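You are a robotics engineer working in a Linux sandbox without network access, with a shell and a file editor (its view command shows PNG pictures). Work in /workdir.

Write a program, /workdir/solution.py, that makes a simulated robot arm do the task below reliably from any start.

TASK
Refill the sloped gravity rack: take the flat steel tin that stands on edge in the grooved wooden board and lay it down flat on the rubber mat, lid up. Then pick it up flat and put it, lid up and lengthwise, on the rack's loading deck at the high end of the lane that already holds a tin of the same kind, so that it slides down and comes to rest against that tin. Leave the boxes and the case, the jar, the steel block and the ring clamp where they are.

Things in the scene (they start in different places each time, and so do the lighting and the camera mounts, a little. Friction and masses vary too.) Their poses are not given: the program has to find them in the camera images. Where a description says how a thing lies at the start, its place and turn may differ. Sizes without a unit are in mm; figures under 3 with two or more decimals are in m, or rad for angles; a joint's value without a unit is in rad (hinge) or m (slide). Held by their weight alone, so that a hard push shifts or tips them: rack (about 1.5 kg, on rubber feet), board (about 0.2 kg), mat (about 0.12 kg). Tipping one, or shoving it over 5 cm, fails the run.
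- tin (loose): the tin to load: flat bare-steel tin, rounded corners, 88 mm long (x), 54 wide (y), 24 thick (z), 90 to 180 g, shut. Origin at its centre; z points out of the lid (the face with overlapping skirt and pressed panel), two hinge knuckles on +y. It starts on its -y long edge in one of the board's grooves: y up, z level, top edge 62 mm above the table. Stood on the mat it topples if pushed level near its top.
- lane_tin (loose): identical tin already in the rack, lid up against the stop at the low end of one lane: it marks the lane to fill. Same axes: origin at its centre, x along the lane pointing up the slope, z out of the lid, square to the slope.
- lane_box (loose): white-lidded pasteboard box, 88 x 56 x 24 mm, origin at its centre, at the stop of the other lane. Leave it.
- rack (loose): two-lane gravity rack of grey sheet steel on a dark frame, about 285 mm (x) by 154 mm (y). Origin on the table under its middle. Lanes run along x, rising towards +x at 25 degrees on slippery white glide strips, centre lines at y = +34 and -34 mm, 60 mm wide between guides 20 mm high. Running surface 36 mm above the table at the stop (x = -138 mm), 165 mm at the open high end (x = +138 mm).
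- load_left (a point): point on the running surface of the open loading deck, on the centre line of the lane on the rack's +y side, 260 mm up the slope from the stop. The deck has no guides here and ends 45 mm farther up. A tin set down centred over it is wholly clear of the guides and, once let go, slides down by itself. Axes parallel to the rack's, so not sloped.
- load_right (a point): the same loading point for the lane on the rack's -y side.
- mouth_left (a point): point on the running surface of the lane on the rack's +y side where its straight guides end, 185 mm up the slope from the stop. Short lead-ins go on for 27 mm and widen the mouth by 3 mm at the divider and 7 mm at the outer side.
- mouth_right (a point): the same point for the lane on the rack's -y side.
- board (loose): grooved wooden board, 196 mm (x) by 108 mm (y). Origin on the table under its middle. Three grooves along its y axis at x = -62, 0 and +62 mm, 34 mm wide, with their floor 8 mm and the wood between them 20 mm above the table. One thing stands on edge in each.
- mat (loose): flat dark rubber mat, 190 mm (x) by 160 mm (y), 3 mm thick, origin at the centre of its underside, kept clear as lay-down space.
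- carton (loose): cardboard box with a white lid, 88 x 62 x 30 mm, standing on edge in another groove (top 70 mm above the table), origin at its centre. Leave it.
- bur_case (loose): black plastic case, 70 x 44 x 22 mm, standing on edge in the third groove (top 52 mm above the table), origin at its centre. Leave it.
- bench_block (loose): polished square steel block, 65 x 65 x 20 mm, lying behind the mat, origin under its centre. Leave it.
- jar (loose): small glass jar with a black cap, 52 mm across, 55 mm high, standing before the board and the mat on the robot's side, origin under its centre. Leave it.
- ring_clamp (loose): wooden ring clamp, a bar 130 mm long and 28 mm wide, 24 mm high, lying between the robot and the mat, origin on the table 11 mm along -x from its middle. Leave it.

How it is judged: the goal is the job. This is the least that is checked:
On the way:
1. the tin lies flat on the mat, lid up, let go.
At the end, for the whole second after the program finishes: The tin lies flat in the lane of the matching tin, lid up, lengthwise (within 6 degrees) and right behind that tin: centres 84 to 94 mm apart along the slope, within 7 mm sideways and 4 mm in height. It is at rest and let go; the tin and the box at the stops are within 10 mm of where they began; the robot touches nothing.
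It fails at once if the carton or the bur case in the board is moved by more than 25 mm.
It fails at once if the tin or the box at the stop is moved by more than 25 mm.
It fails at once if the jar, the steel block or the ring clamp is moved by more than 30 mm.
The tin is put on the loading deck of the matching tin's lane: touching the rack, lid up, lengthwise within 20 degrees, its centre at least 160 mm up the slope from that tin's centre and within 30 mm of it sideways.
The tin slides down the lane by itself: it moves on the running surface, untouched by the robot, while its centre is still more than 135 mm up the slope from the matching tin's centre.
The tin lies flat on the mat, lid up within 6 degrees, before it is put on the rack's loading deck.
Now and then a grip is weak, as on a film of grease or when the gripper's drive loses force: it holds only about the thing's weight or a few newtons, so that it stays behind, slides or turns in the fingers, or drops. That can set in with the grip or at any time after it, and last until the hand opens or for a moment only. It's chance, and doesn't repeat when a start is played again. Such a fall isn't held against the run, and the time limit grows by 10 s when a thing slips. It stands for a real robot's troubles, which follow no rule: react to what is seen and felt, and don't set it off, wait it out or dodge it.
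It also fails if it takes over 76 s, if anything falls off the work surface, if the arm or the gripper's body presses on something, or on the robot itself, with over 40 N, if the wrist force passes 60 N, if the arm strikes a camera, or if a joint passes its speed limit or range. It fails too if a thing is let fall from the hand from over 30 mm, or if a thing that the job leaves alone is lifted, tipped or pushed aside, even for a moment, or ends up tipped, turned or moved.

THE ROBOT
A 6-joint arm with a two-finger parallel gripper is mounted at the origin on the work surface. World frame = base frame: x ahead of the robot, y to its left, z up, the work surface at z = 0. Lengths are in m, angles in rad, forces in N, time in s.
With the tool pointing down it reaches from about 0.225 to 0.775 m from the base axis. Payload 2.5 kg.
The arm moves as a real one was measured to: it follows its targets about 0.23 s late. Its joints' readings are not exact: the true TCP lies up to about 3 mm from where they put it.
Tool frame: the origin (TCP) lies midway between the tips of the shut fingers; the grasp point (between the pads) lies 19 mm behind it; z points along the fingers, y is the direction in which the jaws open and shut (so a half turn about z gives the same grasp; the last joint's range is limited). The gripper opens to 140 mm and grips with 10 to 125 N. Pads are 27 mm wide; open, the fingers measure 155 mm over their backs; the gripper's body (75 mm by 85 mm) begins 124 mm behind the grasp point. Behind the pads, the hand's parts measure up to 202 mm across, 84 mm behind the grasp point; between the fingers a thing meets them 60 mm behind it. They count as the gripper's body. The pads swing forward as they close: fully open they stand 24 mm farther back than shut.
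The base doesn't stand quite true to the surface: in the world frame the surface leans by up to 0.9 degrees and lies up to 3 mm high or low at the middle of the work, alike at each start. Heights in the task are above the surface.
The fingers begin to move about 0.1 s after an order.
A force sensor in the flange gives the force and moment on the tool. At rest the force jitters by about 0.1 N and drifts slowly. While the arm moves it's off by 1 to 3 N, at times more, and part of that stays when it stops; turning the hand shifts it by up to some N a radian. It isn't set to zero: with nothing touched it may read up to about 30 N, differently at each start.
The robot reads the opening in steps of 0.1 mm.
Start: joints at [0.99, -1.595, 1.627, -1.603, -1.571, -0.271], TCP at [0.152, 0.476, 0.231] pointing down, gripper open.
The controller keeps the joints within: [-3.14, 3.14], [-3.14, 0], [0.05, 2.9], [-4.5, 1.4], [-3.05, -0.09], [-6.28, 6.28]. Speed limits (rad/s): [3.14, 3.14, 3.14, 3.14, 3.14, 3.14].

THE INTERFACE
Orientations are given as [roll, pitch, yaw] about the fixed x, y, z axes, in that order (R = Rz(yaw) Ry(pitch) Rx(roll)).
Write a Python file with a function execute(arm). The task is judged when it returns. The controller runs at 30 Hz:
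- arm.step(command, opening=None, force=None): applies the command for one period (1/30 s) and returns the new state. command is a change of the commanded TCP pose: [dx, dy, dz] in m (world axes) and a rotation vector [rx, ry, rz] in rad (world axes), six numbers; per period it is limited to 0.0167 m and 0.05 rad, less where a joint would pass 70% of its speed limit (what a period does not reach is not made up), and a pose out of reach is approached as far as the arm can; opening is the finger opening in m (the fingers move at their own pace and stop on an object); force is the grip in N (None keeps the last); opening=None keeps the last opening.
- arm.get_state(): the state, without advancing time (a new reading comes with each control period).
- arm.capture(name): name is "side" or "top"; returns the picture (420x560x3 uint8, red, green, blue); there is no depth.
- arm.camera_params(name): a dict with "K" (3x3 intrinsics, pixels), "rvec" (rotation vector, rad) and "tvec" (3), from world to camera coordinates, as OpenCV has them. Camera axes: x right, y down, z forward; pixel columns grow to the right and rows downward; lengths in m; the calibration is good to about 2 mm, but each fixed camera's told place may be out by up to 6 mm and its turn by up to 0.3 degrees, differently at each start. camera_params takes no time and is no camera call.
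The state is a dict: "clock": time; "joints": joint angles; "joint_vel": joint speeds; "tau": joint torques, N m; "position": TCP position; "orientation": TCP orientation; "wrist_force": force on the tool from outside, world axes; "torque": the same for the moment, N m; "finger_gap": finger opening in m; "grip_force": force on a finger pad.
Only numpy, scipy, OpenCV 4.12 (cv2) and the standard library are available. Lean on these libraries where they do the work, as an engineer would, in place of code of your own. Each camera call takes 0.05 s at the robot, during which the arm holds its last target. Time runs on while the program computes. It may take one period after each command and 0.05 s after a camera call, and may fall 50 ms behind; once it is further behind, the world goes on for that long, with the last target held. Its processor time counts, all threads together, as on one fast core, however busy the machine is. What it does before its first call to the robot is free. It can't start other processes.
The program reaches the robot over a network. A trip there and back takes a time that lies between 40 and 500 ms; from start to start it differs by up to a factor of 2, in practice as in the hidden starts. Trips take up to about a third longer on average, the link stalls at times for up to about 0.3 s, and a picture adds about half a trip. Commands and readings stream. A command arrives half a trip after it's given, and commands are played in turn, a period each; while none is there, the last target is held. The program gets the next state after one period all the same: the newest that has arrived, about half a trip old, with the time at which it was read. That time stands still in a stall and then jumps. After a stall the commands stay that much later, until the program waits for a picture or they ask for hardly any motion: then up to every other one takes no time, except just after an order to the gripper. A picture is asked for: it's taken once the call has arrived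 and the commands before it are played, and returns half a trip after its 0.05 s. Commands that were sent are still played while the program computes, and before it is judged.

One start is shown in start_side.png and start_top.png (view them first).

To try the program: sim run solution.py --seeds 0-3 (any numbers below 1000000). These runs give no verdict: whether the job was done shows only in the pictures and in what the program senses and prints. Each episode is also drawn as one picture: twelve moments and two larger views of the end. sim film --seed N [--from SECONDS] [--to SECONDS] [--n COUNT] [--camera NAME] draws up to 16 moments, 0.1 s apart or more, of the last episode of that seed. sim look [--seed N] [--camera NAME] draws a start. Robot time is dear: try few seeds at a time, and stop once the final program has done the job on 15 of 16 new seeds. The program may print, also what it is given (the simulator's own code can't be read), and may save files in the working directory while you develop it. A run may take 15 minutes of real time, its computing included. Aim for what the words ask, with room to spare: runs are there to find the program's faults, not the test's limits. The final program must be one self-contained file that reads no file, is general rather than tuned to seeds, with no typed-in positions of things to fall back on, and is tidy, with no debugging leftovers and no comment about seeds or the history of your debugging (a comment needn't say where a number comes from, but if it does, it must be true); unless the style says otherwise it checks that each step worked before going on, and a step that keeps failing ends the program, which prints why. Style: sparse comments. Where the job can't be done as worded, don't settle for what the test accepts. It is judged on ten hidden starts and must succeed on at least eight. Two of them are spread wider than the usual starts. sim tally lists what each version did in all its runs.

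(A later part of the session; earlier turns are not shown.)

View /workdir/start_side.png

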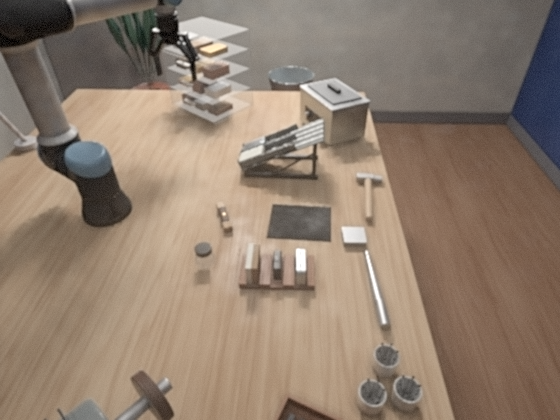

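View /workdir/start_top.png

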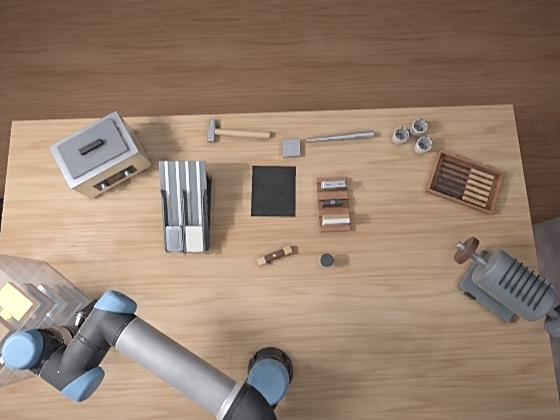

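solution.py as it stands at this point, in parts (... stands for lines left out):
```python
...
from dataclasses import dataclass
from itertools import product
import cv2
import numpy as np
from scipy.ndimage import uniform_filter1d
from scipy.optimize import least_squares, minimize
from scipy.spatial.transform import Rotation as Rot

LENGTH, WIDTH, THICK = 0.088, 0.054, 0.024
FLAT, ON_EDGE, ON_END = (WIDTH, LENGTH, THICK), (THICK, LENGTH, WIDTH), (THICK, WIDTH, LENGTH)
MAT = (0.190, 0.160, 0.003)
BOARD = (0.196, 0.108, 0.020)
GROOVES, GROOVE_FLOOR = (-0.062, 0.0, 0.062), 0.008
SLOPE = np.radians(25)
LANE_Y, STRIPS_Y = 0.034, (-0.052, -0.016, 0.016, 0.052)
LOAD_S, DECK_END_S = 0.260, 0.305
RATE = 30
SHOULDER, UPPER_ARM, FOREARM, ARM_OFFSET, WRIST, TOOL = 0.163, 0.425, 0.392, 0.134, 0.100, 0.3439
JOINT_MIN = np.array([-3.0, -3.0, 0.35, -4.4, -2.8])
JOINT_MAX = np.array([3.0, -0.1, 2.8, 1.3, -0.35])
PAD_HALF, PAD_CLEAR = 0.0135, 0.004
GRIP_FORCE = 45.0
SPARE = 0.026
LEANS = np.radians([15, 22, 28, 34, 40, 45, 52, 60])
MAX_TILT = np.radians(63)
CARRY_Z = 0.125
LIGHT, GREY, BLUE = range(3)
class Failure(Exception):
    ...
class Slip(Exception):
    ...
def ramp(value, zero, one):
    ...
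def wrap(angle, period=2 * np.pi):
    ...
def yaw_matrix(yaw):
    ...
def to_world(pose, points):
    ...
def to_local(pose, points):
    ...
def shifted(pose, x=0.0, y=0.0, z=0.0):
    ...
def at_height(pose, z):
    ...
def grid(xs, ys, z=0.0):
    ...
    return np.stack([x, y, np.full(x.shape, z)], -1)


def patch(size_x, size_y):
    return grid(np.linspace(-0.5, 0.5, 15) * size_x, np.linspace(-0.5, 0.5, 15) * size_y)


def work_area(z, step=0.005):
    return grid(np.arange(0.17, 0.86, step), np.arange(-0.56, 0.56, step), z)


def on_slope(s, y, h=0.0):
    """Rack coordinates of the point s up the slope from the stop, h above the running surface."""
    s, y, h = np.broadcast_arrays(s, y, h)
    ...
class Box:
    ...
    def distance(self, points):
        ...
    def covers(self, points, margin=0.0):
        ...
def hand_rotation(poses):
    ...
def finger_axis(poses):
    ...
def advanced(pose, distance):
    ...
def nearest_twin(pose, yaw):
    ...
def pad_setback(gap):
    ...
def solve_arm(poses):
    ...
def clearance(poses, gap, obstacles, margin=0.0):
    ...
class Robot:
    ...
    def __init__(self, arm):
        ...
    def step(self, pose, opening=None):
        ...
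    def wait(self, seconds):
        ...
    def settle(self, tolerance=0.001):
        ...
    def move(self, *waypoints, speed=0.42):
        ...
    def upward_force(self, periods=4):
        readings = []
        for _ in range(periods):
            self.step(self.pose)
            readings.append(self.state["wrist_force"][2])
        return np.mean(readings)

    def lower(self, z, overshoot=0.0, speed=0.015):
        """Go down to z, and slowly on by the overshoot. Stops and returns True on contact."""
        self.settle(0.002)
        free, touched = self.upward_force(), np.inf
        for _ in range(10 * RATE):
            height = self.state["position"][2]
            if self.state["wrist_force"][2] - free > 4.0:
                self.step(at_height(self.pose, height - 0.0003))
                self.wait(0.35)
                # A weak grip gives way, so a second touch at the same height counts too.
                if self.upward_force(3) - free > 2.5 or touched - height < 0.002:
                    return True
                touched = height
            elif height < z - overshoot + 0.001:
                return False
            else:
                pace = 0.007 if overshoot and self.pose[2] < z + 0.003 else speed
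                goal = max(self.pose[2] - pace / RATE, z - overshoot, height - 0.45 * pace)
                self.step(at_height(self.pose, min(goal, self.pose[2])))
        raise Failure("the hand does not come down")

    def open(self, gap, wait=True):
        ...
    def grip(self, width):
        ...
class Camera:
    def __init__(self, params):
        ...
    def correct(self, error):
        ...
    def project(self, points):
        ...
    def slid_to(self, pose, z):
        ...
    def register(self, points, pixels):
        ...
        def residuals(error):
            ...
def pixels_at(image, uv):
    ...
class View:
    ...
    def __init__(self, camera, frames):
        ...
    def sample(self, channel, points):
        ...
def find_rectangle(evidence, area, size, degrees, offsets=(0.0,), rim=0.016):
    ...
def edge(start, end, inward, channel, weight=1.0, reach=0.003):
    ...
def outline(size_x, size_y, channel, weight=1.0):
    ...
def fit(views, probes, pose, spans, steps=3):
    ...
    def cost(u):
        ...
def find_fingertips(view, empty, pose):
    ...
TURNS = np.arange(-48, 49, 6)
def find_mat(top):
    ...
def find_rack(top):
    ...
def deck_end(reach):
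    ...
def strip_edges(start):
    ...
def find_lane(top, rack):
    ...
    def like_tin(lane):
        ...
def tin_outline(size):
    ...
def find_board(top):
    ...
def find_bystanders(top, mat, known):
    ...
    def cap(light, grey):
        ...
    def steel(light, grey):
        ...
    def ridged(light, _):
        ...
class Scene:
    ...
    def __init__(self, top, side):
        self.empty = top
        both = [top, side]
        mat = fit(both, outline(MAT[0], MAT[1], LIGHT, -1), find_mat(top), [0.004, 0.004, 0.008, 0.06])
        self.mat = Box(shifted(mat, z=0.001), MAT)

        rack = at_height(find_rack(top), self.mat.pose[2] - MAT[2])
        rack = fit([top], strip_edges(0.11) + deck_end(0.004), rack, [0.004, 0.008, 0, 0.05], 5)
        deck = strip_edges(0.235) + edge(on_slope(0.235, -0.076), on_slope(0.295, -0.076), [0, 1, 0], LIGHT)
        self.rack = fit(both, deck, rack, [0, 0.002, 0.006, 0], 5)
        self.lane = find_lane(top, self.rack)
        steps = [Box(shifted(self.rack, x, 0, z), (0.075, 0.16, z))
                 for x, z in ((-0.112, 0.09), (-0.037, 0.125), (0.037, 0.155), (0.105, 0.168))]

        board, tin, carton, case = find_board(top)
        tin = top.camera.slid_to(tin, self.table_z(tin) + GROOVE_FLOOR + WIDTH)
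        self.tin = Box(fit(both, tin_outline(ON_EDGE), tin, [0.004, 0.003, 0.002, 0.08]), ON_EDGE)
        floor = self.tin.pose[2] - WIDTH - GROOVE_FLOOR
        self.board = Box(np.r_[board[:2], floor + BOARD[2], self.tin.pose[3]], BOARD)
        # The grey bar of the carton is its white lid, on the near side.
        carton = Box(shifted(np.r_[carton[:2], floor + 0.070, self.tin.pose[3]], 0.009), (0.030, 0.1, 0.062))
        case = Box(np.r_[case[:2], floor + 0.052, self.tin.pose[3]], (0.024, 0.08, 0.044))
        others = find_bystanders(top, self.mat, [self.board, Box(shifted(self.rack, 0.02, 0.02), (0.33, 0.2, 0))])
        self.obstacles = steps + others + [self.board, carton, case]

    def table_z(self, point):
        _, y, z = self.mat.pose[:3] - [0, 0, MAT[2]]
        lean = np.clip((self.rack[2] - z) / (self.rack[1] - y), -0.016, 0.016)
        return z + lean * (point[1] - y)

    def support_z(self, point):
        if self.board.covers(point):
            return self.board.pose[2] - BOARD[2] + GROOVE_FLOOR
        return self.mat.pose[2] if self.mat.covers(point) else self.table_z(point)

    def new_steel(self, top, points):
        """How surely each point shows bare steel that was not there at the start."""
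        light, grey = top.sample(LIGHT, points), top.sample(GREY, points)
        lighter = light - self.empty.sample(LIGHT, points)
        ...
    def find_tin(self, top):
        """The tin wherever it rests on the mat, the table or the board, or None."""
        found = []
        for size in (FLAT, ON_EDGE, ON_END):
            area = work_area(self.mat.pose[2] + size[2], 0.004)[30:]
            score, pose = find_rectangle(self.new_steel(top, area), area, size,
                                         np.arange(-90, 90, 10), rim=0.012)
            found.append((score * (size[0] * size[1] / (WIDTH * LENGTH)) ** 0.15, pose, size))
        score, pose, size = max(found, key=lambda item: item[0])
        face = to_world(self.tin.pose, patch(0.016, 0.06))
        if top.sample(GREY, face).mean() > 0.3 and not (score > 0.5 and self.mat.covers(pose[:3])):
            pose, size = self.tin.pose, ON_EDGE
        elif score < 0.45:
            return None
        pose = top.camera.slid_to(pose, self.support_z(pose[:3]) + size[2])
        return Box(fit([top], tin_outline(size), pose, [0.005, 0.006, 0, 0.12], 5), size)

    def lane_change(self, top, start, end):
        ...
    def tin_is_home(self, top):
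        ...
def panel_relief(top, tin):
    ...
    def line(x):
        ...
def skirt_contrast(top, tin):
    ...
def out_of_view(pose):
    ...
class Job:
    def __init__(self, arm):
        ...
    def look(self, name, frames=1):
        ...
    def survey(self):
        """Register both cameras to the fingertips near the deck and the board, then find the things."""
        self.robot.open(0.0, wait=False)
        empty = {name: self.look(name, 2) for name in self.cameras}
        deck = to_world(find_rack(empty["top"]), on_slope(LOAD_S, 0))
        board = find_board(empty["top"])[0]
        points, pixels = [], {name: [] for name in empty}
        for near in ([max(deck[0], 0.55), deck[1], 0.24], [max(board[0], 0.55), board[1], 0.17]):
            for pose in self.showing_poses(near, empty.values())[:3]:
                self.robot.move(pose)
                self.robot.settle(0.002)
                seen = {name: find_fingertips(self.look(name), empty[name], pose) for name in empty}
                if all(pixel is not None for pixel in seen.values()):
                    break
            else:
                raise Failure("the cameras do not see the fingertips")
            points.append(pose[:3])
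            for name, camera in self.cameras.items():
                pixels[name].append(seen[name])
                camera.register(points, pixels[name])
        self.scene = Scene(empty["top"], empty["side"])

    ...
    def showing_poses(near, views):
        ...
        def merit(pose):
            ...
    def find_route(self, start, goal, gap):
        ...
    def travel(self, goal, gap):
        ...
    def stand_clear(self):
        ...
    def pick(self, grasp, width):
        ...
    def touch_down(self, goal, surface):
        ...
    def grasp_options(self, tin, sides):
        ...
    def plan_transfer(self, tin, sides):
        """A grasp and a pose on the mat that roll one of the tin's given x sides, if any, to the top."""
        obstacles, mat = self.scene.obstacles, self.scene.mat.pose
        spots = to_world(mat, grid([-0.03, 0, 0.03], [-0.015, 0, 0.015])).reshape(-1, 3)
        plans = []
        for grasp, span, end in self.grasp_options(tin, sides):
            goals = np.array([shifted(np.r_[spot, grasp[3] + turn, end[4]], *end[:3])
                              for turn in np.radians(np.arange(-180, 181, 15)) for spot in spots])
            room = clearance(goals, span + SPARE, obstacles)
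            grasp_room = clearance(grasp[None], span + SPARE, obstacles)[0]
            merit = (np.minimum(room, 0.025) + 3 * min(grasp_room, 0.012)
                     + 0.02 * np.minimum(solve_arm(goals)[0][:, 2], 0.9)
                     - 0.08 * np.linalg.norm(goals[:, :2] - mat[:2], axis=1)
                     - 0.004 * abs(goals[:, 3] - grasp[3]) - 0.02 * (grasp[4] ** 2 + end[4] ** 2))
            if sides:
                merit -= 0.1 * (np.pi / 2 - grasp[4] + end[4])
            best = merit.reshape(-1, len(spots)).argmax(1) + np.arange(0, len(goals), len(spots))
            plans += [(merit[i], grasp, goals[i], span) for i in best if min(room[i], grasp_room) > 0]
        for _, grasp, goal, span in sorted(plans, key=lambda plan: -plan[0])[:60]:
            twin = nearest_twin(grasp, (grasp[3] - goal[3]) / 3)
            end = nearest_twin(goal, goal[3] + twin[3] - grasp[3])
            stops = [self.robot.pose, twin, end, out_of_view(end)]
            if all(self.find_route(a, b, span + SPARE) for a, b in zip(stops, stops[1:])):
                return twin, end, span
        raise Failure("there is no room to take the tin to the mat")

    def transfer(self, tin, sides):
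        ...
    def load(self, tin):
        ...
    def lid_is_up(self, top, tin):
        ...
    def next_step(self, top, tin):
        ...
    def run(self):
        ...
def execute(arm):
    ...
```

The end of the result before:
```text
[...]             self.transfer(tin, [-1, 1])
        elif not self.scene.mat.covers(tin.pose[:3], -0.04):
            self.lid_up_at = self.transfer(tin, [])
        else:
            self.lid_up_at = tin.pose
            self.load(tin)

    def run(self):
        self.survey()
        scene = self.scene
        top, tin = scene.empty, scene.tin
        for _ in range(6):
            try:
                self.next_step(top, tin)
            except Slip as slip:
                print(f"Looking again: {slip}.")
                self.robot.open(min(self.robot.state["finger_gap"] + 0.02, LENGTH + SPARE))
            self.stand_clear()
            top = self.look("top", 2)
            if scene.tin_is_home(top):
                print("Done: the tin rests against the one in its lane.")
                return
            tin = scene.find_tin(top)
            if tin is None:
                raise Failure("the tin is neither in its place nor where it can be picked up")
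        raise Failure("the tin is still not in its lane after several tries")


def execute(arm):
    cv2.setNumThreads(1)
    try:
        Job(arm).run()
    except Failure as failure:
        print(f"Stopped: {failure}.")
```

```bash
cd /workdir; cp ph.py p8.py; cat >> p8.py <<'E'
rep("speed=0.015):","speed=0.013):")
rep("pace = 0.007 if overshoot and self.pose[2] < z + 0.003","pace = 0.0055 if overshoot and self.pose[2] < z + 0.006")
rep("merit -= 0.1 *","merit -= 0.2 *")
rep("empty.values())[:3]","empty.values())[:15:3]")
rep("[0.005, 0.006, 0, 0.12], 5)","[0.006, 0.015, 0, 0.12], 7)")
rep("""    def support_z(self, point):
        if self.board.covers(point):
            return self.board.pose[2] - BOARD[2] + GROOVE_FLOOR
""","""    def support_z(self, point, size):
        if self.board.covers(point):
            return self.board.pose[2] - (0 if size == FLAT else BOARD[2] - GROOVE_FLOOR)
""")
rep("self.support_z(pose[:3])","self.support_z(pose[:3], size)")
rep("""        others = find_bystanders(top, self.mat, [self.board, Box(shifted(self.rack, 0.02, 0.02), (0.33, 0.2, 0))])
""","""        hidden_by_rack = Box(shifted(self.rack, 0.02, 0.02), (0.33, 0.2, 0))
        others = find_bystanders(top, self.mat, [self.board, hidden_by_rack])
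""")
rep("def work_area(z, step=0.005):\n    return grid(np.arange(0.17,","def work_area(z, step=0.005, nearest=0.17):\n    return grid(np.arange(nearest,")
rep("0.004)[30:]","0.004, nearest=0.29)")
rep("FLAT, ON_EDGE, ON_END = (","# The tin's size along x, y and z of its pose, for each way in which it can rest.\nFLAT, ON_EDGE, ON_END = (")
open('solution.py','w').write(s)
E
python3 p8.py; sim run solution.py --seeds 1000-1007 | grep -v printed
```

```text
seed 1000: ran (37.92 s, 0.55 s of it while the program computed)
  peaks (forces smoothed over 0.04 s; joint_speed as a share of its limit): {'wrist_N': 11.36, 'joint_speed': 0.44}
    Done: the tin rests against the one in its lane.
seed 1001: ran (35.69 s, 0.45 s of it while the program computed)
  peaks (forces smoothed over 0.04 s; joint_speed as a share of its limit): {'wrist_N': 12.13, 'joint_speed': 0.44}
    Done: the tin rests against the one in its lane.
seed 1002: ran (35.83 s, 0.54 s of it while the program computed)
  peaks (forces smoothed over 0.04 s; joint_speed as a share of its limit): {'wrist_N': 11.37, 'joint_speed': 0.52}
    Done: the tin rests against the one in its lane.
seed 1003: ran (36.21 s, 0.5 s of it while the program computed)
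  peaks (forces smoothed over 0.04 s; joint_speed as a share of its limit): {'wrist_N': 15.02, 'joint_speed': 0.44}
    Done: the tin rests against the one in its lane.
seed 1004: ran (35.55 s, 0.45 s of it while the program computed)
  peaks (forces smoothed over 0.04 s; joint_speed as a share of its limit): {'wrist_N': 16.52, 'joint_speed': 0.46}
    Done: the tin rests against the one in its lane.
seed 1005: ran (36.66 s, 0.53 s of it while the program computed)
  peaks (forces smoothed over 0.04 s; joint_speed as a share of its limit): {'wrist_N': 10.16, 'joint_speed': 0.44}
    Done: the tin rests against the one in its lane.
seed 1006: ran (38.2 s, 0.52 s of it while the program computed)
  peaks (forces smoothed over 0.04 s; joint_speed as a share of its limit): {'wrist_N': 17.61, 'joint_speed': 0.45}
    Done: the tin rests against the one in its lane.
seed 1007: ran (36.82 s, 0.53 s of it while the program computed)
  peaks (forces smoothed over 0.04 s; joint_speed as a share of its limit): {'wrist_N': 11.26, 'joint_speed': 0.46}
    Done: the tin rests against the one in its lane.
seed 1000 drawn, picture: /workdir/pics/film_65_1000.png
seed 1001 drawn, picture: /workdir/pics/film_65_1001.png
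seed 1002 drawn, picture: /workdir/pics/film_65_1002.png
seed 1003 drawn, picture: /workdir/pics/film_65_1003.png
seed 1004 drawn, picture: /workdir/pics/film_65_1004.png
seed 1005 drawn, picture: /workdir/pics/film_65_1005.png
seed 1006 drawn, picture: /workdir/pics/film_65_1006.png
seed 1007 drawn, picture: /workdir/pics/film_65_1007.png
8 run
```

```bash
cd /workdir; sim run solution.py --seeds 1008-1015 | grep -v -e printed -e drawn; sim tally | tail -14; python3 - <<'E'
import cv2,glob,numpy as np
o=[];m=[]
for s in range(1000,1016):
    im=cv2.imread(glob.glob(f'pics/film_*_{s}.png')[0])
    c=cv2.resize(im[675+150:675+315,130:440],None,fx=1.6,fy=1.6,interpolation=cv2.INTER_CUBIC);cv2.putText(c,str(s),(430,15),0,.5,(0,0,0));o.append(c)
    m.append(cv2.resize(im[675+175:675+325,140:270],None,fx=2.8,fy=2.8,interpolation=cv2.INTER_CUBIC))
for n,L in(('a',o),('b',m)):cv2.imwrite(n+'.png',np.vstack([np.hstack(L[i:i+4]) for i in range(0,16,4)]))
E
```

View /workdir/a.png

View /workdir/b.png

```text
seed 1008: ran (36.56 s, 0.51 s of it while the program computed)
  peaks (forces smoothed over 0.04 s; joint_speed as a share of its limit): {'wrist_N': 17.34, 'joint_speed': 0.44}
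    Done: the tin rests against the one in its lane.
seed 1009: ran (44.86 s, 0.72 s of it while the program computed)
  peaks (forces smoothed over 0.04 s; joint_speed as a share of its limit): {'wrist_N': 16.1, 'joint_speed': 0.47}
    Looking again: the tin left the fingers.
    Done: the tin rests against the one in its lane.
seed 1010: ran (36.96 s, 0.49 s of it while the program computed)
  peaks (forces smoothed over 0.04 s; joint_speed as a share of its limit): {'wrist_N': 13.7, 'joint_speed': 0.46}
    Done: the tin rests against the one in its lane.
seed 1011: ran (36.33 s, 0.5 s of it while the program computed)
  peaks (forces smoothed over 0.04 s; joint_speed as a share of its limit): {'wrist_N': 10.65, 'joint_speed': 0.44}
    Done: the tin rests against the one in its lane.
seed 1012: ran (36.29 s, 0.47 s of it while the program computed)
  peaks (forces smoothed over 0.04 s; joint_speed as a share of its limit): {'wrist_N': 16.83, 'joint_speed': 0.44}
    Done: the tin rests against the one in its lane.
seed 1013: ran (36.27 s, 0.53 s of it while the program computed)
  peaks (forces smoothed over 0.04 s; joint_speed as a share of its limit): {'wrist_N': 13.73, 'joint_speed': 0.44}
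    Done: the tin rests against the one in its lane.
seed 1014: ran (37.97 s, 0.49 s of it while the program computed)
  peaks (forces smoothed over 0.04 s; joint_speed as a share of its limit): {'wrist_N': 15.4, 'joint_speed': 0.44}
    Done: the tin rests against the one in its lane.
seed 1015: ran (37.77 s, 0.51 s of it while the program computed)
  peaks (forces smoothed over 0.04 s; joint_speed as a share of its limit): {'wrist_N': 11.54, 'joint_speed': 0.45}
    Done: the tin rests against the one in its lane.
8 run
versions 1-2: 22 runs
version 3, e1.py: 1 runs, on seeds 0; peak wrist force 6 N, highest fall 0 mm, largest shift of a thing to be left alone 0 mm
version 4, dbg.py: 2 runs, on seeds 0-1; peak wrist force 22 N, highest fall 6 mm, largest shift of a thing to be left alone 3 mm
version 5, dbg.py: 2 runs, on seeds 6-7; peak wrist force 31 N, highest fall 0 mm, largest shift of a thing to be left alone 0 mm
version 6, dbg.py: 4 runs, on seeds 2-5; peak wrist force 18 N, highest fall 6 mm, largest shift of a thing to be left alone 3 mm
version 7, dbg.py: 10 runs, on seeds 5,8-16; peak wrist force 33 N, highest fall 6 mm, largest shift of a thing to be left alone 3 mm
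version 8, dbg.py: 4 runs, on seeds 9,11,14-15; peak wrist force 28 N, highest fall 0 mm, largest shift of a thing to be left alone 0 mm
version 9, dbg.py: 3 runs, on seeds 0,12,18; peak wrist force 22 N, highest fall 76 mm, largest shift of a thing to be left alone 3 mm
version 10, dbg.py: 3 runs, on seeds 2,17,19; peak wrist force 23 N, highest fall 145 mm, largest shift of a thing to be left alone 3 mm
version 11, dbg.py: 3 runs, on seeds 9,11,14; peak wrist force 35 N, highest fall 155 mm, largest shift of a thing to be left alone 3 mm
version 12, dbg.py: 1 runs, on seeds 14; peak wrist force 40 N, highest fall 155 mm, largest shift of a thing to be left alone 3 mm
version 13, dbg.py: 2 runs, on seeds 3,6; peak wrist force 14 N, highest fall 25 mm, largest shift of a thing to be left alone 3 mm
version 14, solution.py as it stands: 16 runs, on seeds 1000-1015; peak wrist force 18 N, highest fall 6 mm, largest shift of a thing to be left alone 3 mm
```

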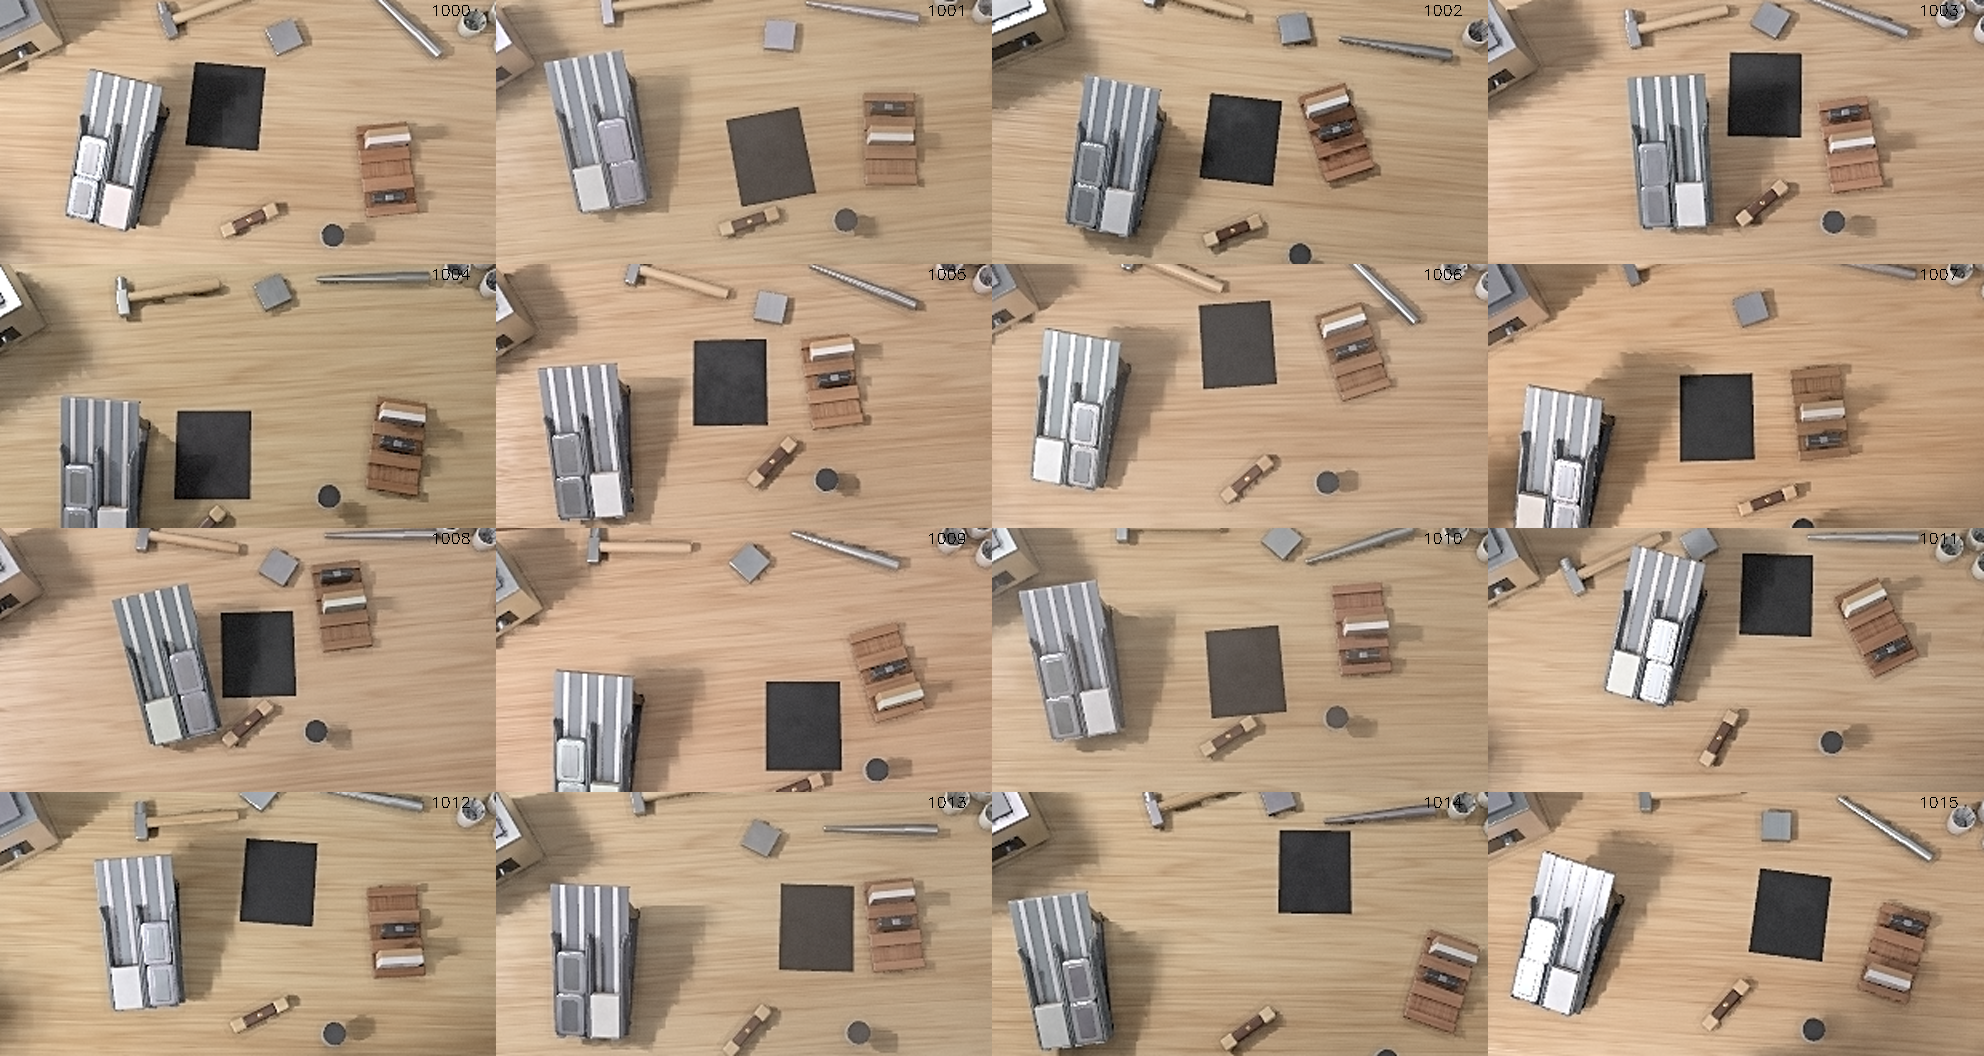

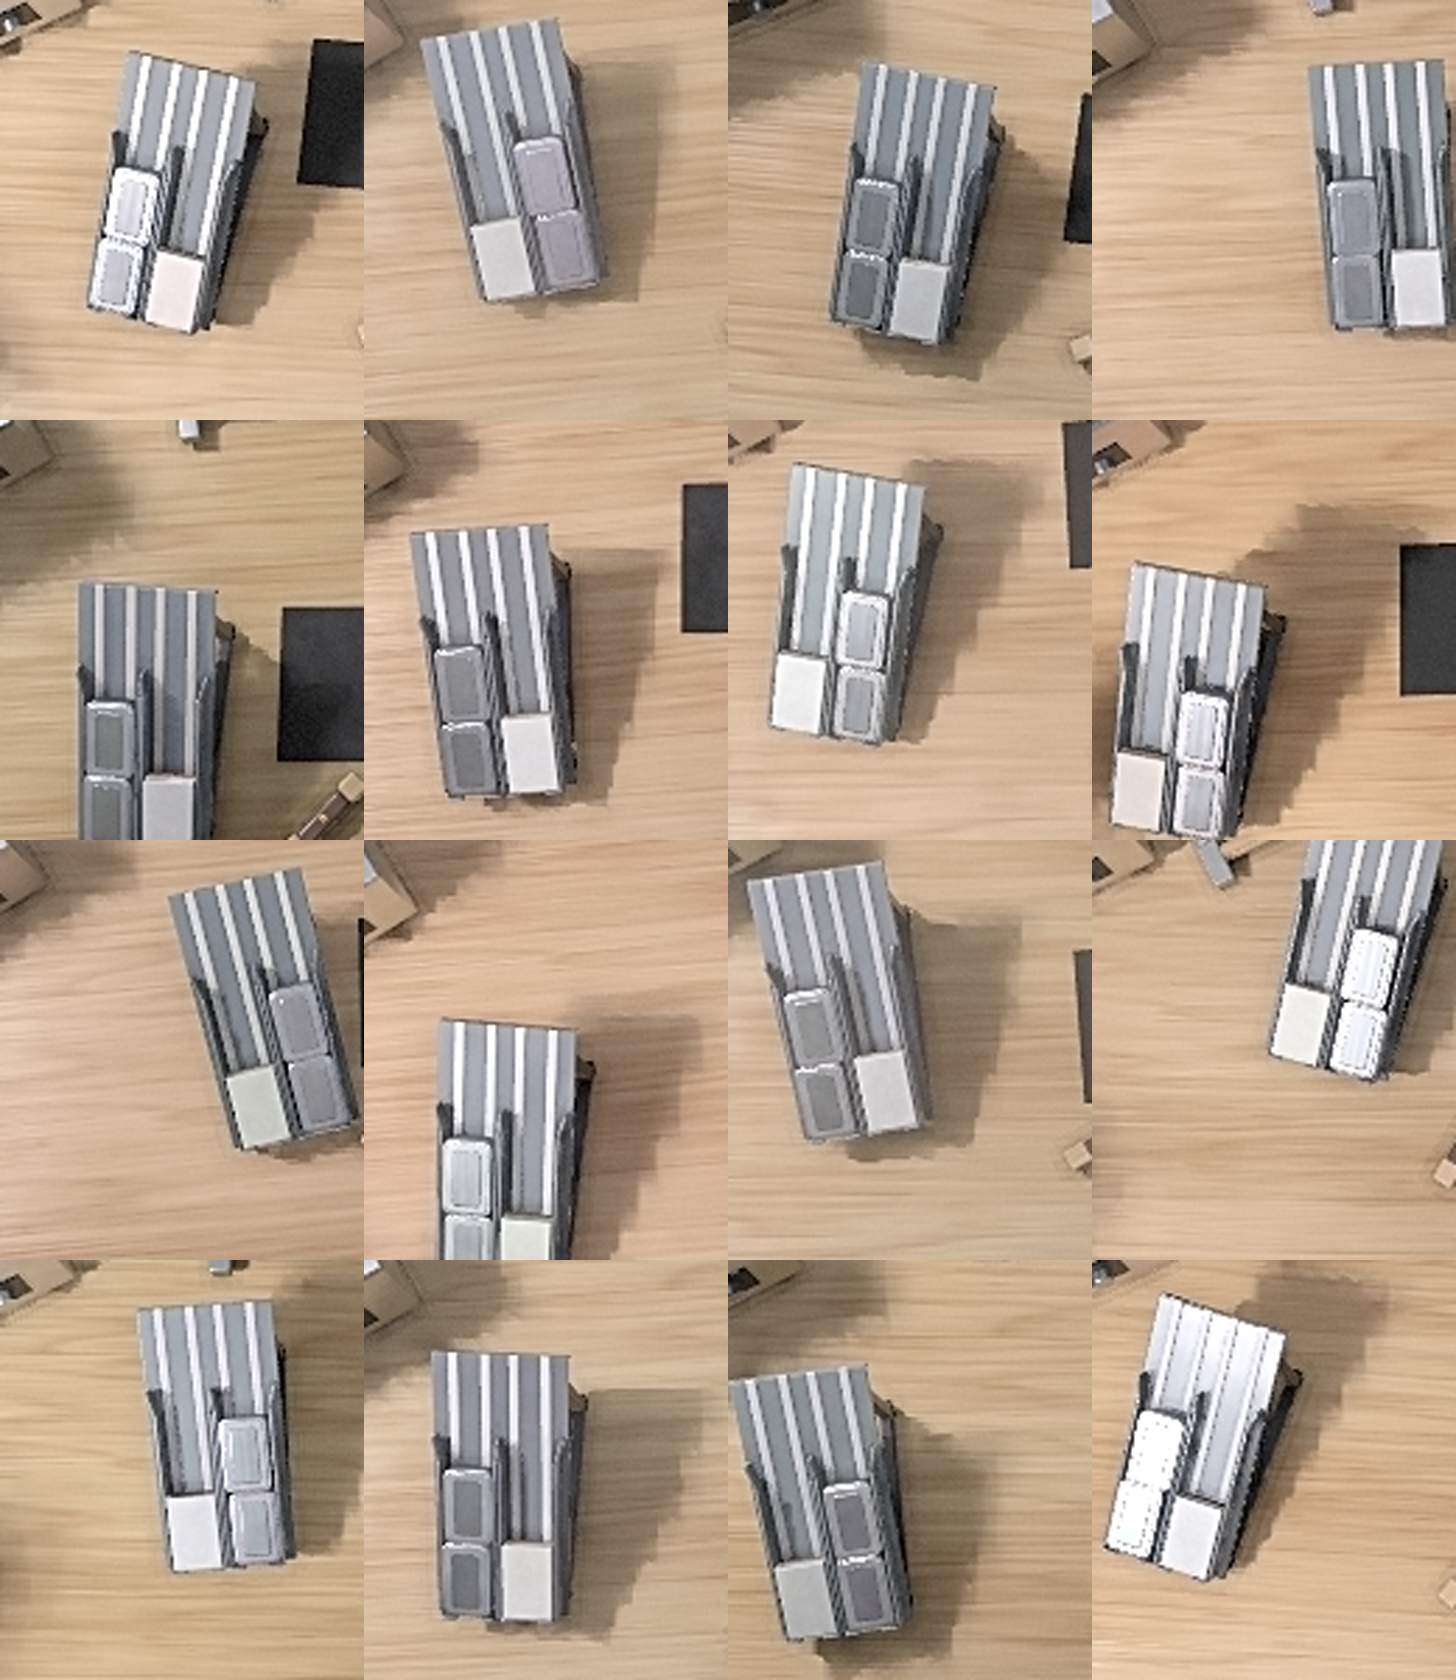

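```bash
cd /workdir; mkdir -p /tmp/dev; for f in *; do case $f in solution.py|pics|start_side.png|start_top.png) ;; *) mv "$f" /tmp/dev/;; esac; done; ls; grep -n -i -e seed -e pickle -e 'print(' -e '^import' -e '^from' solution.py; sim tally | tail -1
```

```text
pics
solution.py
start_side.png
start_top.png
6:from dataclasses import dataclass
7:from itertools import product
9:import cv2
10:import numpy as np
11:from scipy.ndimage import uniform_filter1d
12:from scipy.optimize import least_squares, minimize
13:from scipy.spatial.transform import Rotation as Rot
764:            print("The tin has turned in the fingers: taking it back to the mat.")
786:            print("The tin lies lid down: turning it over.")
803:                print(f"Looking again: {slip}.")
808:                print("Done: the tin rests against the one in its lane.")
821:        print(f"Stopped: {failure}.")
version 14, solution.py as it stands: 16 runs, on seeds 1000-1015; peak wrist force 18 N, highest fall 6 mm, largest shift of a thing to be left alone 3 mm
```

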